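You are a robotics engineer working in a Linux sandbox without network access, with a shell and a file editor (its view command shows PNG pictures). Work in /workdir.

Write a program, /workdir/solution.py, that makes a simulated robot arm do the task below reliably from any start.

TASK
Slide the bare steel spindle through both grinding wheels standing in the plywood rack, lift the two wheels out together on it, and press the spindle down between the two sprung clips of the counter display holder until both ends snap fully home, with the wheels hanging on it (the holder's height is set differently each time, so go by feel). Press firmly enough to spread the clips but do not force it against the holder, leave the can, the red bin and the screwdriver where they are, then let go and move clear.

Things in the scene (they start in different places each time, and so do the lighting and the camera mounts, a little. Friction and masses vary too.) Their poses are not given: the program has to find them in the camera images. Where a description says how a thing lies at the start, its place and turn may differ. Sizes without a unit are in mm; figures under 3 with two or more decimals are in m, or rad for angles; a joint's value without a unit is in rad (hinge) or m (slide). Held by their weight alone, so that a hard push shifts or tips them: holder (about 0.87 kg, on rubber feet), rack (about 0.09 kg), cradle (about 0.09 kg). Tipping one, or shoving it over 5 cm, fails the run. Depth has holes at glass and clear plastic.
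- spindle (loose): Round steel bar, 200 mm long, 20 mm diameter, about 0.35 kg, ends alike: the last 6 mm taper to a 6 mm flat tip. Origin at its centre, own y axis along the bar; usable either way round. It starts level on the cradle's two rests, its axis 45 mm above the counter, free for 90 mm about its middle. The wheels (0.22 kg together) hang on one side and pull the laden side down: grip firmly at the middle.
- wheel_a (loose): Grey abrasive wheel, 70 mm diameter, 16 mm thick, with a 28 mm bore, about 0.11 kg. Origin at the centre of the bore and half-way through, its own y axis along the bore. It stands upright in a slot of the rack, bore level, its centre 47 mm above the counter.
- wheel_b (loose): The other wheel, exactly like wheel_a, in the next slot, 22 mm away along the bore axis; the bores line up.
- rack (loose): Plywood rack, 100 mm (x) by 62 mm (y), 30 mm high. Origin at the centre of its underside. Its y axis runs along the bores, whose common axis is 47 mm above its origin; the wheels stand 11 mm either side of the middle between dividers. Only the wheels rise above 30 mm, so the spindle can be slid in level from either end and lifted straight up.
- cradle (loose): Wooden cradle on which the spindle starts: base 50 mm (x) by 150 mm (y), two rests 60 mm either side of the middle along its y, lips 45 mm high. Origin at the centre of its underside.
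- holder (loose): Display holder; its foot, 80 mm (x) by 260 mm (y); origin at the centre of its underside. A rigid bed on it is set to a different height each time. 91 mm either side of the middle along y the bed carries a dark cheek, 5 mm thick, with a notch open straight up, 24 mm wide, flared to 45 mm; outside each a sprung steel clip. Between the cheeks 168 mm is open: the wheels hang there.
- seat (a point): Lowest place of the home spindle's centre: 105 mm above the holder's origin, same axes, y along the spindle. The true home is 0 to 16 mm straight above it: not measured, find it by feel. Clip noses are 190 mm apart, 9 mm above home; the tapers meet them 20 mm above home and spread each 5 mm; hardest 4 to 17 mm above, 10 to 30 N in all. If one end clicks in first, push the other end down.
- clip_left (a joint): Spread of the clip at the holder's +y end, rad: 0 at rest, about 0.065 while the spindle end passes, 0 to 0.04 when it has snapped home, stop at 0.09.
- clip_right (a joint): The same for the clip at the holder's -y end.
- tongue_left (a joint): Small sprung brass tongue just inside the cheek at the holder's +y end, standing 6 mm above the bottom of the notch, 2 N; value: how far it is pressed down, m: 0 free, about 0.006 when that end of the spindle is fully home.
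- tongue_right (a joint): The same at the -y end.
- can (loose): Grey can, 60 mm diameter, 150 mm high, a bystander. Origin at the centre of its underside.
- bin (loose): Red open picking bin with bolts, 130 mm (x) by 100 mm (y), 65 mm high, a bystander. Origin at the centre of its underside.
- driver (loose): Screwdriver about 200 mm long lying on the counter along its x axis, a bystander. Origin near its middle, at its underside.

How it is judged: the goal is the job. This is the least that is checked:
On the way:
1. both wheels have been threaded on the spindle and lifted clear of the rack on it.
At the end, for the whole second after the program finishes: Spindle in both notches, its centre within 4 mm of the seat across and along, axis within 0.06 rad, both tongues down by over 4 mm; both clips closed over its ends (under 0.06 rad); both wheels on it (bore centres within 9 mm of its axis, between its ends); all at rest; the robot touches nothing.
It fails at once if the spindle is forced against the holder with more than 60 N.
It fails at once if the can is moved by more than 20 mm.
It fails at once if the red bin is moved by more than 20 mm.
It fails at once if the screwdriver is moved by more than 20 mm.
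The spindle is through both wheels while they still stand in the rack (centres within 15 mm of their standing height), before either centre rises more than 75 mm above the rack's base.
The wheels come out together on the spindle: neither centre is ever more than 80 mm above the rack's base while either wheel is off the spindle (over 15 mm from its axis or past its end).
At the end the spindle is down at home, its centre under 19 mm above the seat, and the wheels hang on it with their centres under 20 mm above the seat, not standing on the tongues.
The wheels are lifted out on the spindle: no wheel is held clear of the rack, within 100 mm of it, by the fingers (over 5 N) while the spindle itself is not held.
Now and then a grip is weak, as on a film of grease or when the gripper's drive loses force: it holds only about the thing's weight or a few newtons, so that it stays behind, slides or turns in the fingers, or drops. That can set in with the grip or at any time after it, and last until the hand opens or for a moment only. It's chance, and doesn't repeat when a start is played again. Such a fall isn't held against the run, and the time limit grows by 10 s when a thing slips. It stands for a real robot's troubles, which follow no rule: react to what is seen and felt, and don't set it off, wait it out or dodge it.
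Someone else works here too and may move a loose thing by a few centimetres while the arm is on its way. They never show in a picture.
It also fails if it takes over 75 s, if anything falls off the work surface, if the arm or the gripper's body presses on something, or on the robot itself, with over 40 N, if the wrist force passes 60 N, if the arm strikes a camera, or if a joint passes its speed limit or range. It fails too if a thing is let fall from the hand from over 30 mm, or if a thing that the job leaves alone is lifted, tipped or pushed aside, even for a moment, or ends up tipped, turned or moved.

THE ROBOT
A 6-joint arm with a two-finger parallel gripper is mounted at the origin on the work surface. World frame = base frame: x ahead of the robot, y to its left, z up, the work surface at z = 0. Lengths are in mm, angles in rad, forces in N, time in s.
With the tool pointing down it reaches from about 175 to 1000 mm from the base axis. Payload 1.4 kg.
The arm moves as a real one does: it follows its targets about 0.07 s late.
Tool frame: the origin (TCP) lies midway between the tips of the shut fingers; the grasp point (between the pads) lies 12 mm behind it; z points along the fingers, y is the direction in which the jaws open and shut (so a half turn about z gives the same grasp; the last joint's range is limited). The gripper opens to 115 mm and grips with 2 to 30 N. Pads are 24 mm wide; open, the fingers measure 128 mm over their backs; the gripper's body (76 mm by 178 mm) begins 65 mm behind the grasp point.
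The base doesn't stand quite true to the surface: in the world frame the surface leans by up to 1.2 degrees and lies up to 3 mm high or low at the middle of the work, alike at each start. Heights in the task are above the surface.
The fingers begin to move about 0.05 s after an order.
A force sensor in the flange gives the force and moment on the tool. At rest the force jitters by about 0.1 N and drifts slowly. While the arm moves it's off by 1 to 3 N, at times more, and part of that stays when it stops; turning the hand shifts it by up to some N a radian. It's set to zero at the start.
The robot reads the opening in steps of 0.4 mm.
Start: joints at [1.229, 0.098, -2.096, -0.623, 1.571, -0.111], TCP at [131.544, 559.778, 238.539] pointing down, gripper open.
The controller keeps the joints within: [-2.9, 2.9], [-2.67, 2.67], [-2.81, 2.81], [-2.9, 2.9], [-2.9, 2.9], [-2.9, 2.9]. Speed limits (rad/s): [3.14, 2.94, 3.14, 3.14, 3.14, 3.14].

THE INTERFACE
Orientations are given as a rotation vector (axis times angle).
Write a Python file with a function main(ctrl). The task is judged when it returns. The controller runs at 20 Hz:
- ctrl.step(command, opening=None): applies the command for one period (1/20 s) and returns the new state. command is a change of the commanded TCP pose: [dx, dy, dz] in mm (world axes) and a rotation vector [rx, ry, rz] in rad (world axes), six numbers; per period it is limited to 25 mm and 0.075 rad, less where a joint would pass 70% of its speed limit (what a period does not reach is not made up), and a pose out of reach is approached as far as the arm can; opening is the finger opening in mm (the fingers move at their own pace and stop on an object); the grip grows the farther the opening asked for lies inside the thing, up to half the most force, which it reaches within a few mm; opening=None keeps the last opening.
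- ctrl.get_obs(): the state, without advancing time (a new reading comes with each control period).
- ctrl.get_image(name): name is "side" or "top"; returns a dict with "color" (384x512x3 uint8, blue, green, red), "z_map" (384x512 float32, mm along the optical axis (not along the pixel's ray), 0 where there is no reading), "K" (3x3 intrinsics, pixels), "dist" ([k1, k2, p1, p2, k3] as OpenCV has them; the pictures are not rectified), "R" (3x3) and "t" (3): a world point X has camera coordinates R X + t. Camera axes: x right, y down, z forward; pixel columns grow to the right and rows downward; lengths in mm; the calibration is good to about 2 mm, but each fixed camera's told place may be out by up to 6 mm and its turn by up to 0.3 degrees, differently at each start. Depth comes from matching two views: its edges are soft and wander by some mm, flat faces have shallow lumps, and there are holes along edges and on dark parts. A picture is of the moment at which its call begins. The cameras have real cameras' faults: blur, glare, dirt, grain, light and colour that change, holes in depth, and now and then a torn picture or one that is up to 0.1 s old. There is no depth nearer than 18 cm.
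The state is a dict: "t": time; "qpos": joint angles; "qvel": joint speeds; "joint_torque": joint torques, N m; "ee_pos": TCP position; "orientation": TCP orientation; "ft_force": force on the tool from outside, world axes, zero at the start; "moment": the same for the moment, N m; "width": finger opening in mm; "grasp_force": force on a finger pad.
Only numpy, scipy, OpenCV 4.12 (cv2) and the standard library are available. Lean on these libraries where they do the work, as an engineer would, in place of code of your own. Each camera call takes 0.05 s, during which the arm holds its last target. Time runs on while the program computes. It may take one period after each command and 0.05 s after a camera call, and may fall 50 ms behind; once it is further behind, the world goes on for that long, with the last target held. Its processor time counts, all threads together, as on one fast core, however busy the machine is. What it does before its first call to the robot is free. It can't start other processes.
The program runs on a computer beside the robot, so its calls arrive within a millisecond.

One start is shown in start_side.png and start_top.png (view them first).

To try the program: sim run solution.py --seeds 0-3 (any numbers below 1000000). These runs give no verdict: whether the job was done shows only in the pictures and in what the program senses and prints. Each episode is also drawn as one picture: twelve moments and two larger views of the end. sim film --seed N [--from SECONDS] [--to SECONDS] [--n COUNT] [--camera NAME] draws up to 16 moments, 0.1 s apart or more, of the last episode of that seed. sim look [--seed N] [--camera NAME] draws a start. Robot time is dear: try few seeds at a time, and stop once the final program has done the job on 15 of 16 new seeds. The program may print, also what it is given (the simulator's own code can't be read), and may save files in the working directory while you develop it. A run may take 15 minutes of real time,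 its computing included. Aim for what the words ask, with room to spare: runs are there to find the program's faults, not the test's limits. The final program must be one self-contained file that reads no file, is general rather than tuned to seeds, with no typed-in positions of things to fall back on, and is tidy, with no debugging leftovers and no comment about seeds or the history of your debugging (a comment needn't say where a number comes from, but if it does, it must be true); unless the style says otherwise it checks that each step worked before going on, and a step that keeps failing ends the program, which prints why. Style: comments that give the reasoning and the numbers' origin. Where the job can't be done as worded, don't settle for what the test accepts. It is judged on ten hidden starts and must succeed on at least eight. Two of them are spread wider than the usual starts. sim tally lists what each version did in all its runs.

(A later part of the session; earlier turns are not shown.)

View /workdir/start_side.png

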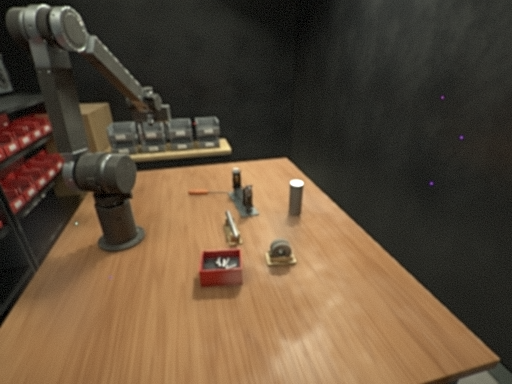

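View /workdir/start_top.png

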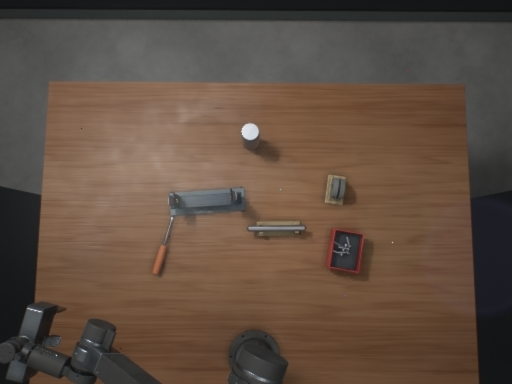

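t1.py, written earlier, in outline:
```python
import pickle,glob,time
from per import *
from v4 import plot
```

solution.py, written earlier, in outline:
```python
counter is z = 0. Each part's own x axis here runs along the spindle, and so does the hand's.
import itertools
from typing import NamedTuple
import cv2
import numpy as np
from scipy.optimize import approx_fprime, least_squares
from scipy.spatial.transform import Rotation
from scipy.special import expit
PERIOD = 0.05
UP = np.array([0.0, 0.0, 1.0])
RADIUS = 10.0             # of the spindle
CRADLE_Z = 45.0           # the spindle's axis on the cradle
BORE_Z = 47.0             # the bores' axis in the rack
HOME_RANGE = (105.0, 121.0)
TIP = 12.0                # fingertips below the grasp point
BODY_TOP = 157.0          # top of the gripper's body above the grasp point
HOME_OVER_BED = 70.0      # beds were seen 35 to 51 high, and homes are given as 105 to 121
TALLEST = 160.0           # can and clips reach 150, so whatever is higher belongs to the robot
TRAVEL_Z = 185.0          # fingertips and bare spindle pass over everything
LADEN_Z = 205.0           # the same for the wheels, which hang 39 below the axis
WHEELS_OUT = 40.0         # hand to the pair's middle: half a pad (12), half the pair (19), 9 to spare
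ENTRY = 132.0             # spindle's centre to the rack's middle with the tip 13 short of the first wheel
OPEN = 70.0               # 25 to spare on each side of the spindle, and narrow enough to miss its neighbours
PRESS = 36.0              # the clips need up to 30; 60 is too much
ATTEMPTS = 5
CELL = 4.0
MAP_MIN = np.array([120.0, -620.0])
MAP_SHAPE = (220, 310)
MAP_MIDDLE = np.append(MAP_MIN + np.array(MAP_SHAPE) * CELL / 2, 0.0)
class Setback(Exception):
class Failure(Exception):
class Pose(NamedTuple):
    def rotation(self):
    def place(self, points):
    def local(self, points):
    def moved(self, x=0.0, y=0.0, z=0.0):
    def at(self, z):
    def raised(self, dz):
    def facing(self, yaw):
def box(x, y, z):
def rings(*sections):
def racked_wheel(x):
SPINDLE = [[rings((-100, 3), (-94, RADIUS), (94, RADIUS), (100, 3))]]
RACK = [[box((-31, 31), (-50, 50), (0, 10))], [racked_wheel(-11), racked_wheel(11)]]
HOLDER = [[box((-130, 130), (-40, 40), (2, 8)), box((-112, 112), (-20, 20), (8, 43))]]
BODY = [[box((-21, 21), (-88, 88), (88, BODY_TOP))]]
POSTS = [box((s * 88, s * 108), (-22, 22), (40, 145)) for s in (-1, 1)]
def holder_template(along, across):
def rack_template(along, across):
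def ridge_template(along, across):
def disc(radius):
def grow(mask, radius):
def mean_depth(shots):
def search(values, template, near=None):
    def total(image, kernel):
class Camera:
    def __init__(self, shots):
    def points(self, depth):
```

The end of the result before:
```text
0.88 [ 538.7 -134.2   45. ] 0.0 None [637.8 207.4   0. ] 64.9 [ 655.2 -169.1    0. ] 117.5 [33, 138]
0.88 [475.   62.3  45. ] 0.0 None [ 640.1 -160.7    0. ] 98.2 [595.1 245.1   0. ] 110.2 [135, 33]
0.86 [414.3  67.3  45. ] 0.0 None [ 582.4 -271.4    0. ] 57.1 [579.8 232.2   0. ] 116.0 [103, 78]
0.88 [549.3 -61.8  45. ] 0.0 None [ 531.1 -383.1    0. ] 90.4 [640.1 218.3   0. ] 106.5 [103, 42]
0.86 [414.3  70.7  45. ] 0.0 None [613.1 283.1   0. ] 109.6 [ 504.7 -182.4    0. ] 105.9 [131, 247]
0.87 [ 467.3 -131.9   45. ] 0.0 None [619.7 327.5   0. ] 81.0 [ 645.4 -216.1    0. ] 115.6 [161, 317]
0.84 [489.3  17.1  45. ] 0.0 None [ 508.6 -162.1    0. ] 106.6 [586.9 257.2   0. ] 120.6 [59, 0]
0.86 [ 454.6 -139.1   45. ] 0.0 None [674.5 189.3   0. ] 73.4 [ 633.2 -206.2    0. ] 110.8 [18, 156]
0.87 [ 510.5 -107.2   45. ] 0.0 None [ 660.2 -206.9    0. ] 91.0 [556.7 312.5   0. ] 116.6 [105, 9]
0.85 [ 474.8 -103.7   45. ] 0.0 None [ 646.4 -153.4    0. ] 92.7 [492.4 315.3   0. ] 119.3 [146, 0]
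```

```bash
cd /workdir; cat solution.py wrap.py > dev.py; sim run dev.py --seeds 0-3
```

```text
seed 0: ran (31.64 s, 1.19 s of it while the program computed)
  peaks (forces smoothed over 0.04 s; joint_speed as a share of its limit): {'wrist_N': 37.88, 'joint_speed': 0.44}
  printed:
    ID 845038
    DBG [-0.2  1.6  5.2] 117.33898115606925 Pose(p=array([ 538.73260199, -134.56966344,   45.        ]), yaw=np.float64(1.3342239606213633), pitch=0.0) Pose(p=array([637.75549568, 207.45008231,   0.        ]), yaw=np.float64(1.1321454715067067), pitch=0.0) Pose(p=array([ 655.17610816, -169.10215299,    0.        ]), yaw=np.float64(1.5938619317808664), pitch=0.0)
    DBG inhand [ 0.5 -1.7 -0. ] 0.59 Pose(p=array([-0.05193618,  0.        , -0.9867036 ]), yaw=0.0, pitch=0.0) [-0.09 -0.21 -4.21  0.    0.02  0.  ]
    DBG room {1: np.float64(30.17326961785066), -1: np.float64(137.66985087372953)}
    DBG rack again False True
    DBG inhand [ 2.5 -2.5 -0. ] 0.28
    DBG wheels -1 [ 0.31  -0.372 -2.129 -0.007 -0.107 -0.003]
    DBG holder True [0. 0. 0.] False
    DBG press 22.9:1 22.4:2 21.8:3 21.3:4 20.8:5 20.2:6 19.6:7 19.0:8 18.3:10 17.4:5 15.8:5 13.7:2 12.0:2 11.1:6 10.6:7 10.2:7 9.9:8 9.5:9 9.1:9 8.6:11 7.5:7 6.6:5 5.5:5 4.1:3 2.9:4 2.0:5 1.7:12 1.6:13 1.6:14 1.5:16 1.5:18 1.5:19 1.4:21 1.4:23 1.3:27 1.2:30 1.2:31 1.2:33 1.1:34 1.1:34 1.1:35 1.0:38 [ -2.6  -1.4 118.3]
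    DBG poke 3.3:4 3.2:6 3.0:7 2.8:9 2.7:12 2.7:14 2.6:14 2.6:16 2.5:19 2.4:21 2.4:23 2.3:25 2.3:26 2.2:28 2.2:29 2.1:31 2.1:33 2.0:36 [  0.2  -3.2 141.3]
    DBG poke 2.9:5 2.8:8 2.7:11 2.6:12 2.6:15 2.6:16 2.6:17 2.6:20 2.5:22 [ 65.1  -3.5 141.8]
seed 1: ran (32.02 s, 1.12 s of it while the program computed)
  peaks (forces smoothed over 0.04 s; joint_speed as a share of its limit): {'wrist_N': 38.8, 'joint_speed': 0.47}
  printed:
    ID 825020
    DBG [-3.6  6.6  3.4] 110.03262605571707 Pose(p=array([474.96200363,  62.34132829,  45.        ]), yaw=np.float64(2.0949043826038634), pitch=0.0) Pose(p=array([ 640.06635658, -160.73989729,    0.        ]), yaw=np.float64(1.7139974417501476), pitch=0.0) Pose(p=array([595.14328774, 245.08104834,   0.        ]), yaw=np.float64(1.6013841404160654), pitch=0.0)
    DBG inhand [ 0.3  1.2 -0. ] 0.51 Pose(p=array([-0.17509201, -0.        , -1.16642157]), yaw=0.0, pitch=0.0) [-0.4   0.21 -3.33  0.01  0.    0.  ]
    DBG room {1: np.float64(137.91940784160158), -1: np.float64(32.85028831595214)}
    DBG rack again True True
    DBG inhand [-0.5  0.8  0. ] 0.31
    DBG wheels -1 [ 0.287 -0.415 -2.672 -0.005 -0.095 -0.005]
    DBG holder True [0. 0. 0.] False
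    DBG press 21.3:2 20.7:3 20.2:3 19.6:5 19.0:6 18.5:7 17.9:8 17.2:9 16.6:10 15.3:6 13.7:4 11.6:2 10.2:3 9.6:6 9.2:6 8.9:7 8.5:8 8.1:9 7.6:9 7.0:11 5.8:8 4.7:4 3.5:5 2.2:3 1.2:5 0.5:6 0.1:10 0.1:12 -0.0:15 -0.1:16 -0.1:19 -0.2:21 -0.2:24 -0.3:25 -0.3:27 -0.4:29 -0.4:31 -0.5:33 -0.6:34 -0.6:35 -0.7:36 -1.0:38 [ -3.5   0.9 109. ]
    DBG poke -0.5:3 -0.7:5 -0.9:8 -1.0:10 -1.1:14 -1.2:17 -1.2:17 -1.3:19 -1.4:21 -1.4:24 -1.5:25 -1.5:26 -1.6:28 -1.6:32 -1.7:34 -1.8:35 -1.8:37 [-1.000e-01  3.100e+00  1.302e+02]
    DBG poke -0.5:6 -0.5:9 -0.5:10 -0.5:12 -0.6:14 -0.6:16 -0.7:18 -0.7:21 [ 64.8   2.8 131.3]
seed 2: ran (33.05 s, 1.15 s of it while the program computed)
  peaks (forces smoothed over 0.04 s; joint_speed as a share of its limit): {'wrist_N': 7.71, 'joint_speed': 0.42}; upsets: ['holder was moved 19 mm at 6.5 s']
  printed:
    ID 789207
    DBG [1.3 1.7 2.8] 115.70163631345741 Pose(p=array([ 467.29652458, -131.863534  ,   45.        ]), yaw=np.float64(1.0777005394968064), pitch=0.0) Pose(p=array([619.76517907, 327.60091304,   0.        ]), yaw=np.float64(1.4117874350001338), pitch=0.0) Pose(p=array([ 645.42784714, -216.09791155,    0.        ]), yaw=np.float64(1.4356140590531918), pitch=0.0)
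    DBG inhand [-3. -2.  0.] 0.58 Pose(p=array([-0.1070113 ,  0.        , -1.19558566]), yaw=0.0, pitch=0.0) [ 0.15 -0.42 -3.99 -0.   -0.01  0.  ]
    DBG room {1: np.float64(161.8778808420875), -1: np.float64(315.3369755172199)}
    DBG rack again True True
    DBG inhand [ 0.5 -0.4 -0. ] 0.4
    DBG wheels 1 [ 4.030e-01 -1.810e-01 -2.172e+00  2.000e-03  8.800e-02  7.000e-03]
    DBG holder True [-206.5  -90.1    0. ] False
    DBG press  [ 4.000e-01 -1.000e-01  1.056e+02]
    DBG poke  [1.000e-01 1.000e-01 1.256e+02]
    DBG poke 1.9:2 1.3:2 0.5:2 -0.3:2 -1.2:2 -2.2:2 -3.1:3 -3.9:2 -4.7:2 -5.6:2 -6.5:2 -7.3:2 -8.1:3 -8.9:2 -9.7:2 -10.5:2 [-65.1   0.  125.4]
seed 3: ran (31.53 s, 1.23 s of it while the program computed)
  peaks (forces smoothed over 0.04 s; joint_speed as a share of its limit): {'wrist_N': 40.07, 'joint_speed': 0.52}; upsets: ['holder was moved 25 mm at 3.3 s']
  printed:
    ID 807501
    DBG [-1.7 -3.5  4.8] 105.73856601653222 Pose(p=array([414.29001134,  70.74655279,  45.        ]), yaw=np.float64(2.063662806586808), pitch=0.0) Pose(p=array([613.0775181 , 283.11533616,   0.        ]), yaw=np.float64(1.9133998413489053), pitch=0.0) Pose(p=array([ 504.70650659, -182.3997747 ,    0.        ]), yaw=np.float64(1.7134843490549552), pitch=0.0)
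    DBG inhand [ 1.   1.9 -0. ] 0.57 Pose(p=array([-0.23493616, -0.        , -1.35390027]), yaw=0.0, pitch=0.0) [-0.34 -0.16 -3.78 -0.    0.    0.  ]
    DBG room {1: np.float64(131.389204614674), -1: np.float64(246.27439096218777)}
    DBG rack again True True
    DBG inhand [-2.6  0.8  0. ] 0.46
    DBG wheels -1 [ 6.900e-02 -7.200e-02 -2.587e+00 -1.000e-03 -9.800e-02  2.000e-03]
    DBG holder True [-12.7  21.    0. ] False
    DBG press 22.8:1 22.0:2 21.3:3 20.7:4 20.1:5 19.6:6 19.0:7 18.3:7 17.2:3 16.1:3 14.9:3 13.6:1 12.4:2 11.6:3 10.9:4 10.4:6 10.1:8 9.7:8 9.2:10 8.7:12 8.1:14 7.4:7 6.0:8 4.7:5 3.4:3 2.3:4 1.5:5 0.7:6 0.4:15 0.4:17 0.2:24 0.1:27 0.1:26 0.1:23 0.1:21 0.0:27 -0.3:36 [ -2.6   1.5 105.4]
    DBG poke 1.6:3 1.3:7 1.2:12 1.1:16 1.0:19 0.9:20 0.9:20 0.9:21 0.8:24 0.7:29 0.6:36 0.4:39 [  0.7   1.8 128.2]
    DBG poke 1.5:1 1.2:8 1.1:10 1.0:13 1.0:14 0.9:17 0.9:19 0.8:22 [ 65.6   2.4 128.6]
seed 0 drawn, picture: /workdir/pics/film_22_0.png
seed 1 drawn, picture: /workdir/pics/film_22_1.png
seed 2 drawn, picture: /workdir/pics/film_22_2.png
seed 3 drawn, picture: /workdir/pics/film_22_3.png
4 run
```

```bash
cd /workdir; cat > t5.py <<'E'
import pickle,glob,sys
from solution import *
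from t1 import draw
np.set_printoptions(precision=2,suppress=True,linewidth=200)
L=lambda f:pickle.load(open(f,'rb'))
def frames(ID): return [L(f) for f in sorted(glob.glob(f'data/r_{ID}_[0-9]*.pk'))]
def crop(sh,cam,p,r=60,S=3):
    o=(cam.project(np.array([p],float))[0]-r).astype(int).clip(0)
    col=np.mean([i['color'] for i in sh],0);col=np.pad(col,((0,200),(0,200),(0,0)))[o[1]:o[1]+2*r,o[0]:o[0]+2*r]
    return cv2.resize(np.clip(col/np.percentile(col,99)*255,0,255).astype(np.uint8),None,fx=S,fy=S,interpolation=cv2.INTER_CUBIC),o
if __name__=='__main__':
  rows=[]
  for ID in sys.argv[1:]:
    F=frames(ID);cam=Camera(F[0][0]);r=[crop(sh,cam,o['ee_pos'])[0] for sh,o in F[2:]]
    while len(r)%5: r.append(r[0]*0)
    rows+=[np.hstack(r[i:i+5]) for i in range(0,len(r),5)]
  cv2.imwrite('a.png',np.vstack(rows))
E
python3 t5.py 845038 825020 789207 807501; python3 - <<'E'
from t5 import *
for ID in (845038,825020,789207,807501):
    log=L(f'data/r_{ID}_log.pk');print(ID)
    m=np.array([np.r_[o['ft_force'],o['moment']] for t,o,_ in log if t=='thread/move']);print(len(m));print((m[-52:-8:2,3:]*100).T.round())
    for t,o,_ in log[::60]: print(t,round(o['t'],1),np.degrees((Rotation.from_rotvec(o['orientation'])*Arm.TOOL).as_euler('ZYX'))[0].round(),end='; ')
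    print()
E
```

View /workdir/a.png

```text
845038
46
[[-3.  0.  2.  1.  1. -0. -1. -1. -1. -1. -1. -2. -1. -3. -3. -3. -2. -4. -2.]
 [-2. -3. -5. -4. -4. -4. -4. -4. -4. -3. -4. -3. -4. -2. -4. -3. -3. -3. -4.]
 [ 0.  0. -0. -1. -1. -1. -0. -1. -1. -0. -1. -1. -1. -1. -0. -1. -1. -1. -1.]]
register/travel/move 1.3 77.0; pick_up/travel/move 4.5 28.0; pick_up/rest 7.8 76.0; thread/travel/move 11.0 67.0; thread/move 14.5 65.0; seat/travel/move 17.5 72.0; seat/press 20.8 91.0; seat/rest 23.8 91.0; seat/press 26.8 91.0; seat/move 29.8 91.0; 
825020
46
[[  2.  -1.  -1.   0.   1.   1.   1.   1.   2.   2.   3.   3.   3.   3.   3.   3.   4.   5.   2.]
 [  3.   3.   3.   3.   3.   3.   3.   4.   3.   3.   3.   3.   3.   3.   4.   3.   4.   4.   3.]
 [-11. -10. -11. -11. -11. -11. -11. -11. -11. -11. -10. -10. -11. -11. -10. -11. -11. -11. -10.]]
register/travel/move 1.2 77.0; pick_up/travel/move 4.5 -11.0; pick_up/rest 7.7 -60.0; thread/travel/move 10.9 -80.0; thread/move 14.5 -82.0; seat/travel/move 17.5 -84.0; seat/press 20.7 -88.0; seat/rest 23.7 -88.0; seat/press 26.7 -88.0; seat/move 29.7 -88.0; 
789207
46
[[ 1. -2. -2. -0.  1.  1.  1.  0.  2.  1.  1.  3.  3.  2.  3.  3.  3.  4.  2.]
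 [ 0.  2.  1.  1.  1.  2.  1.  1.  0.  1.  1.  0.  1. -1.  1.  0. -1.  0. -1.]
 [-1. -0. -1. -1.  0. -0. -1.  0. -0. -0. -0. -1.  0. -0. -1.  0. -0. -1.  1.]]
register/travel/move 1.2 77.0; pick_up/travel/move 4.5 28.0; pick_up/move 7.7 62.0; thread/travel/move 10.9 81.0; thread/move 14.5 81.0; seat/travel/move 17.5 82.0; seat/press/rest 20.8 92.0; seat/press 23.8 91.0; seat/press 26.8 91.0; seat/press 29.8 91.0; 
807501
46
[[-2. -5. -6. -5. -4. -5. -4. -4. -4. -3. -3. -3. -3. -2. -2. -1. -2. -1. -2.]
 [ 2.  1.  1.  0.  1.  1.  1.  1.  1.  3.  1.  1.  2.  1.  3.  2.  1.  2. -1.]
 [-1. -1. -1. -1. -1. -1. -1. -1. -1. -2. -1. -1. -1. -1. -1. -1. -1. -1. -1.]]
register/travel/move 1.3 77.0; pick_up/travel/move 4.5 2.0; pick_up/rest 7.8 -62.0; thread/travel/move 11.0 -70.0; thread/move 14.6 -70.0; seat/travel/move 17.6 -75.0; seat/press 20.8 -82.0; seat/rest 23.8 -82.0; seat/move 26.8 -82.0; seat/move 29.8 -82.0;
```

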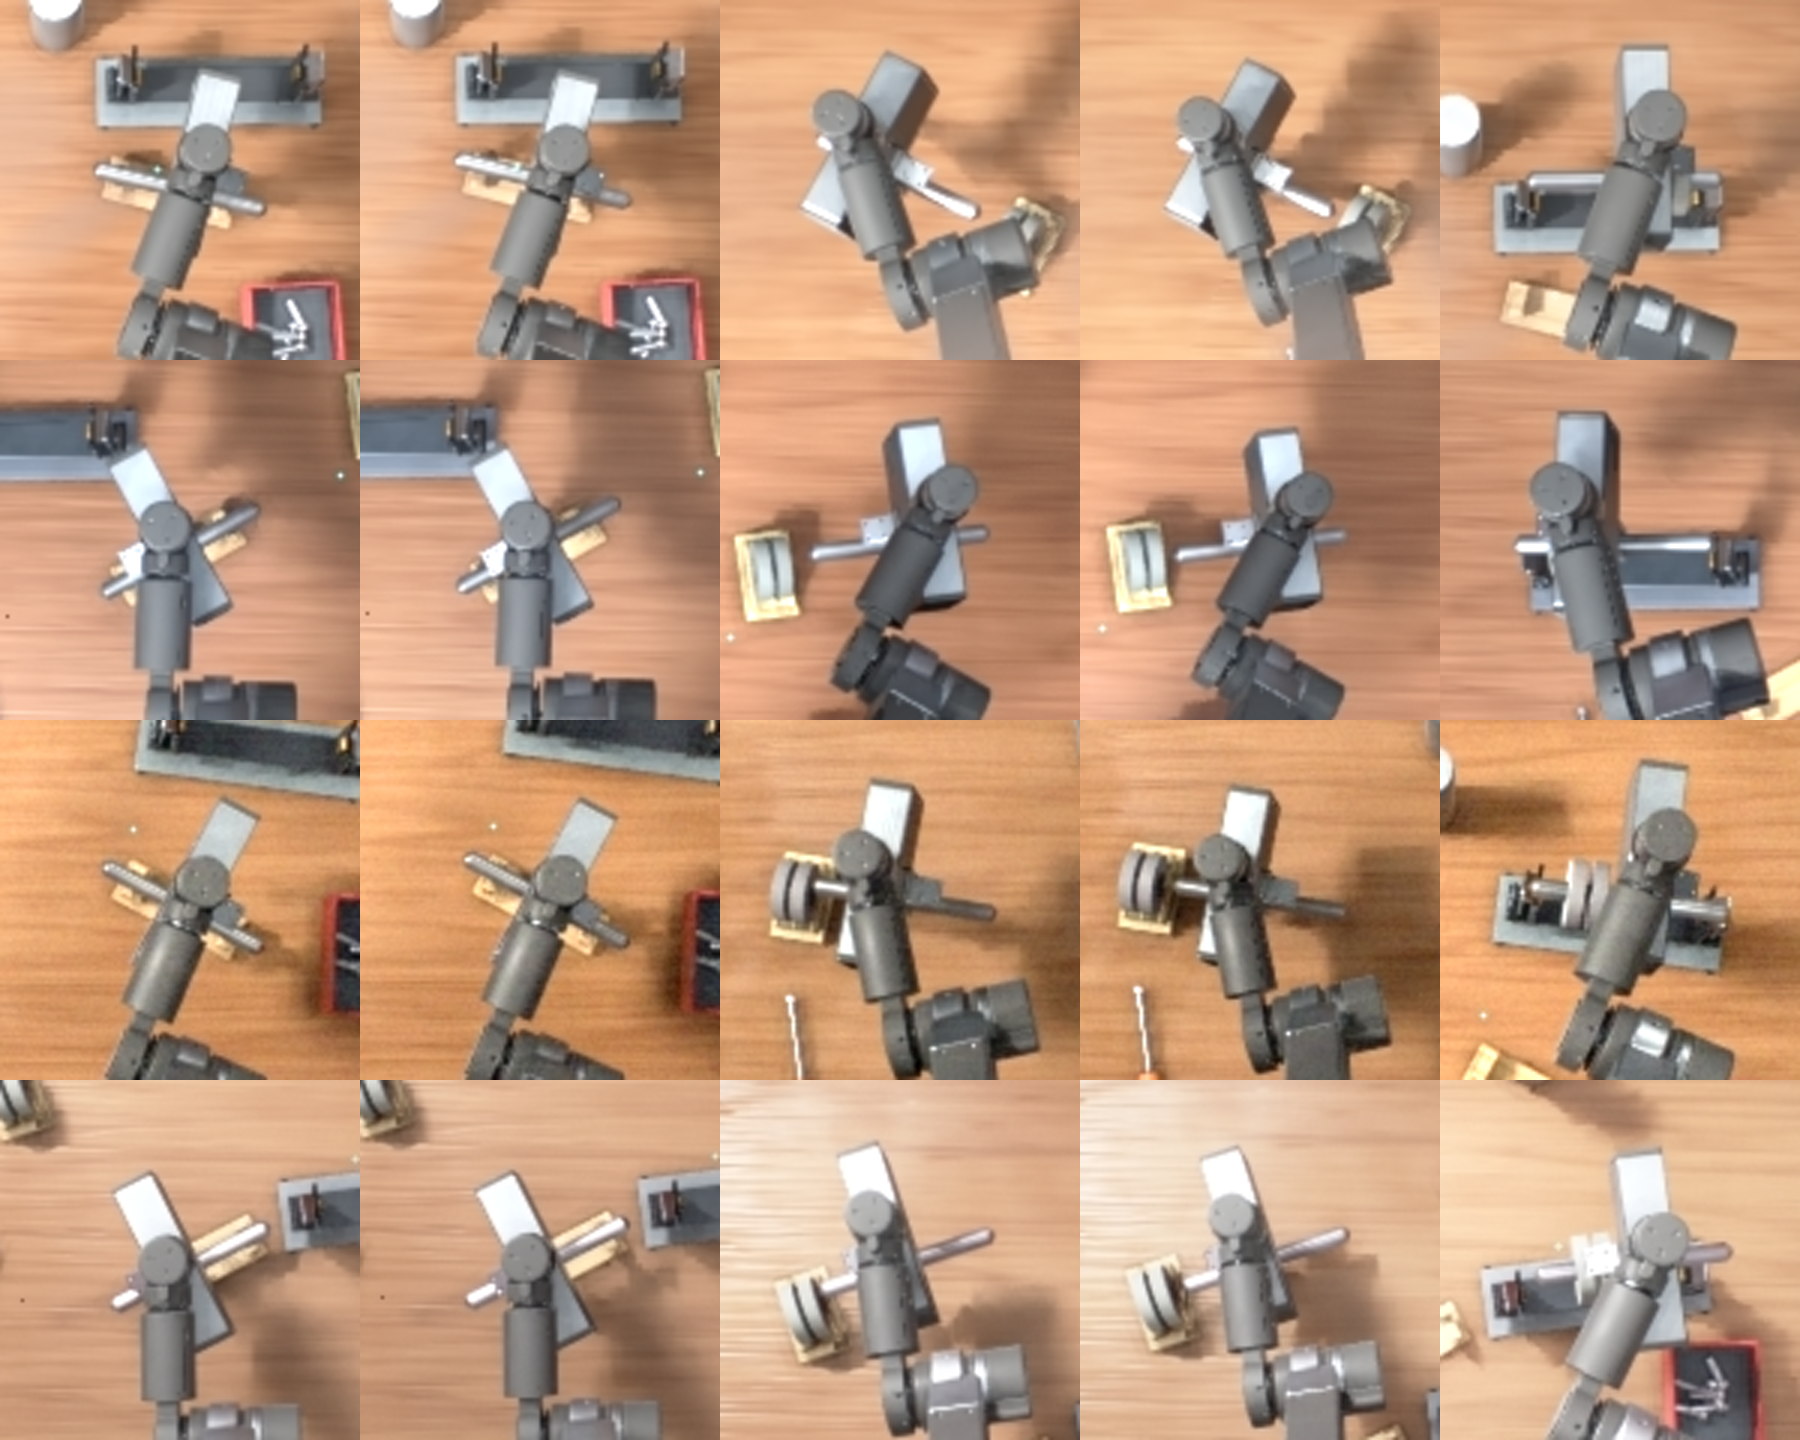

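```bash
cd /workdir; python3 - <<'E'
from t5 import *
for ID in (845038,825020):
    log=L(f'data/r_{ID}_log.pk');print(ID);p0=None
    for i,(t,o,_) in enumerate(log):
        if t.startswith('seat/press') and p0 is None: p0=o['ee_pos'];f0=o['ft_force'];m0=o['moment'];R=Rotation.from_rotvec(o['orientation'])*Arm.TOOL;i0=i
        if p0 is not None and 28<i-i0<96 and i%2: print(t,R.inv().apply(o['ee_pos']-p0),R.inv().apply(o['ft_force']-f0),R.inv().apply(o['moment']-m0))
E
sim film --seed 1 --from 21 --to 25 --n 4 --camera side
```

View /workdir/pics/film_22_1.png

```text
845038
seat/press [ -0.62  -0.66 -17.02] [-0.26 -0.62  0.92] [-0.01  0.03 -0.  ]
seat/press [ -0.76  -0.96 -18.24] [-0.02 -0.32  2.73] [0.02 0.01 0.  ]
seat/press [ -0.9   -1.36 -19.29] [ 0.57 -0.07  4.73] [ 0.03 -0.02 -0.01]
seat/press [ -1.01  -1.69 -20.41] [0.41 0.01 6.72] [ 0.04 -0.04 -0.  ]
seat/press [ -1.11  -1.98 -21.62] [ 0.74 -0.19  8.66] [ 0.04 -0.04 -0.  ]
seat/press [ -1.11  -2.04 -23.16] [-0.27 -2.28  5.35] [-0.3   0.01 -0.  ]
seat/press [ -0.54  -0.42 -26.89] [-1.13 -1.35  2.3 ] [-0.08  0.15 -0.  ]
seat/press [ -0.79  -0.12 -29.51] [-1.61 -0.38  6.09] [0.01 0.3  0.02]
seat/press [ -1.74  -0.67 -30.37] [-1.69  0.34  7.58] [ 0.11  0.33 -0.02]
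seat/press [ -2.53  -1.21 -31.06] [-1.3   0.11  8.95] [ 0.16  0.34 -0.03]
seat/press [ -3.11  -1.67 -31.95] [-1.28  0.81 10.99] [ 0.18  0.42 -0.07]
seat/press [ -3.28  -1.4  -34.02] [-1.39 -1.52  5.8 ] [-0.13  0.63  0.01]
seat/press [ -3.13  -0.99 -36.47] [-0.01 -1.62  3.15] [-0.21  0.34  0.06]
seat/press [ -2.86  -0.88 -38.57] [ 1.34 -1.28  5.19] [-0.11  0.01  0.06]
seat/press [ -3.11  -1.69 -38.98] [ 3.08  2.45 13.65] [ 0.47 -0.3  -0.07]
seat/press [ -3.29  -2.18 -39.04] [ 2.84  2.91 16.35] [ 0.61 -0.28 -0.08]
seat/press [ -3.28  -2.18 -39.12] [ 1.86  2.06 19.43] [ 0.5  -0.05 -0.07]
seat/press [ -3.29  -2.2  -39.2 ] [ 1.82  2.64 23.63] [ 0.53 -0.   -0.07]
seat/press [ -3.33  -2.39 -39.35] [ 2.48  5.88 30.27] [ 1.16 -0.19 -0.06]
seat/press [ -3.32  -2.28 -39.42] [ 1.27  3.17 33.05] [ 0.58  0.07 -0.06]
seat/press [ -3.32  -2.17 -39.48] [-0.49  0.95 34.79] [ 0.07  0.29 -0.04]
seat/press [ -3.36  -2.31 -39.58] [ 0.98  3.15 38.76] [ 0.53  0.09 -0.03]
seat/move [ -3.41  -2.5  -39.92] [ 2.46  5.27 39.97] [ 0.81 -0.14  0.01]
seat/move [ -3.35  -2.39 -39.65] [ 2.02  2.55 25.  ] [ 0.5  -0.09  0.  ]
seat/move [ -3.27  -2.25 -39.21] [1.02 0.99 8.29] [ 0.23 -0.01 -0.  ]
seat/rest [ -3.26  -2.27 -39.16] [ 0.13 -0.38  6.48] [-0.01  0.08  0.  ]
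seat/rest [ -3.23  -2.19 -39.24] [ 0.04 -0.48  6.83] [-0.01  0.09  0.  ]
seat/rest [ -3.16  -2.01 -39.4 ] [ 0.25 -0.95  6.81] [-0.02  0.08 -0.  ]
seat/move [ -3.04  -1.59 -39.46] [ 0.27 -0.44  5.75] [-0.04  0.09 -0.  ]
seat/move [ -2.54  -0.19 -35.03] [ 0.29 -0.64  5.93] [-0.02  0.08 -0.  ]
seat/move [ -1.83   0.31 -22.24] [ 0.11 -1.74  6.31] [-0.03  0.08 -0.  ]
seat/move [-1.38 -0.76 -6.7 ] [-0.56 -0.47  7.55] [-0.03  0.08 -0.01]
seat/move [-1.17 -1.82  2.79] [-0.11  0.13  7.35] [-0.01  0.09  0.  ]
825020
seat/press [ -0.22   0.71 -16.38] [0.11 0.13 0.79] [ 0.02 -0.   -0.01]
seat/press [ -0.24   0.73 -17.95] [-0.63  0.91  0.37] [0.02 0.02 0.  ]
seat/press [ -0.3    0.88 -19.38] [-1.28  0.41  1.92] [-0.01  0.05 -0.01]
seat/press [ -0.42   1.29 -20.52] [-0.33 -0.07  3.68] [-0.02  0.04 -0.01]
seat/press [ -0.53   1.69 -21.65] [-0.97  0.05  6.07] [-0.04  0.01 -0.02]
seat/press [ -0.63   2.05 -22.84] [-0.5  -0.33  8.31] [-0.05  0.   -0.01]
seat/press [ -0.71   2.31 -24.14] [-0.55 -0.04 10.49] [-0.03  0.   -0.01]
seat/press [ -0.3    1.18 -27.02] [-0.06  1.58  3.96] [ 0.11 -0.09  0.03]
seat/press [ -0.27  -0.39 -30.54] [-2.25  0.41  3.52] [0.02 0.33 0.03]
seat/press [ -0.96   0.28 -31.47] [-2.46 -0.53  6.47] [-0.06  0.45  0.  ]
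seat/press [ -1.89   0.77 -32.21] [-1.91  0.03  8.24] [-0.1   0.36  0.02]
seat/press [ -2.74   1.24 -33.11] [-2.12 -0.4   9.76] [-0.11  0.45  0.03]
seat/press [ -3.27   1.07 -34.85] [-1.48  0.78  7.93] [-0.01  0.56 -0.03]
seat/press [ -3.45   0.67 -37.22] [-0.71  0.86  4.82] [ 0.13  0.42 -0.05]
seat/press [ -3.2    0.44 -39.46] [0.99 1.27 4.86] [ 0.13 -0.02 -0.06]
seat/press [ -3.23   0.81 -40.59] [ 1.88 -1.11 10.7 ] [-0.25 -0.27  0.02]
seat/press [ -3.5   1.6 -40.7] [ 2.58 -2.34 14.74] [-0.5  -0.29  0.07]
seat/press [ -3.56   1.84 -40.81] [ 1.97 -3.06 19.17] [-0.68 -0.21  0.07]
seat/press [ -3.55   1.87 -40.91] [ 1.24 -3.75 23.73] [-0.75 -0.09  0.07]
seat/press [ -3.55   1.86 -41.  ] [ 1.35 -3.49 26.85] [-0.65 -0.06  0.07]
seat/press [ -3.57   1.88 -41.11] [ 0.34 -3.8  31.62] [-0.66 -0.05  0.04]
seat/press [ -3.59   1.91 -41.24] [ 0.68 -3.27 33.94] [-0.56 -0.02  0.  ]
seat/press [ -3.6    1.93 -41.43] [ 0.39 -2.29 35.77] [-0.28  0.03  0.  ]
seat/move [ -3.62   2.08 -41.93] [ 1.08 -0.14 37.99] [ 0.16 -0.05 -0.01]
seat/move [ -3.62   2.22 -41.97] [ 1.47 -1.59 34.43] [-0.17 -0.17 -0.03]
seat/move [ -3.57   2.1  -41.5 ] [ 0.97  0.53 13.25] [ 0.06 -0.11 -0.01]
seat/rest [ -3.55   2.1  -41.27] [1.56 0.03 6.74] [-0.   -0.14 -0.01]
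seat/rest [ -3.63   1.93 -41.38] [-0.39  0.54  6.7 ] [ 0.02  0.1  -0.  ]
seat/rest [ -3.56   1.59 -41.66] [-0.44  0.61  6.65] [0.02 0.09 0.  ]
seat/move [ -3.54   1.47 -41.75] [-0.15  0.89  6.31] [0.03 0.1  0.01]
seat/move [ -3.26   0.47 -40.3 ] [-0.24  0.22  5.48] [ 0.02  0.1  -0.  ]
seat/move [ -2.79  -0.58 -31.12] [-0.46  0.31  6.85] [ 0.02  0.1  -0.  ]
seat/move [ -1.99  -0.12 -15.78] [0.05 1.08 7.19] [ 0.02  0.1  -0.  ]
seat/move [-1.29  1.31 -1.89] [-0.25  0.67  6.85] [ 0.02  0.1  -0.  ]
picture: /workdir/pics/part_0_1.png
```

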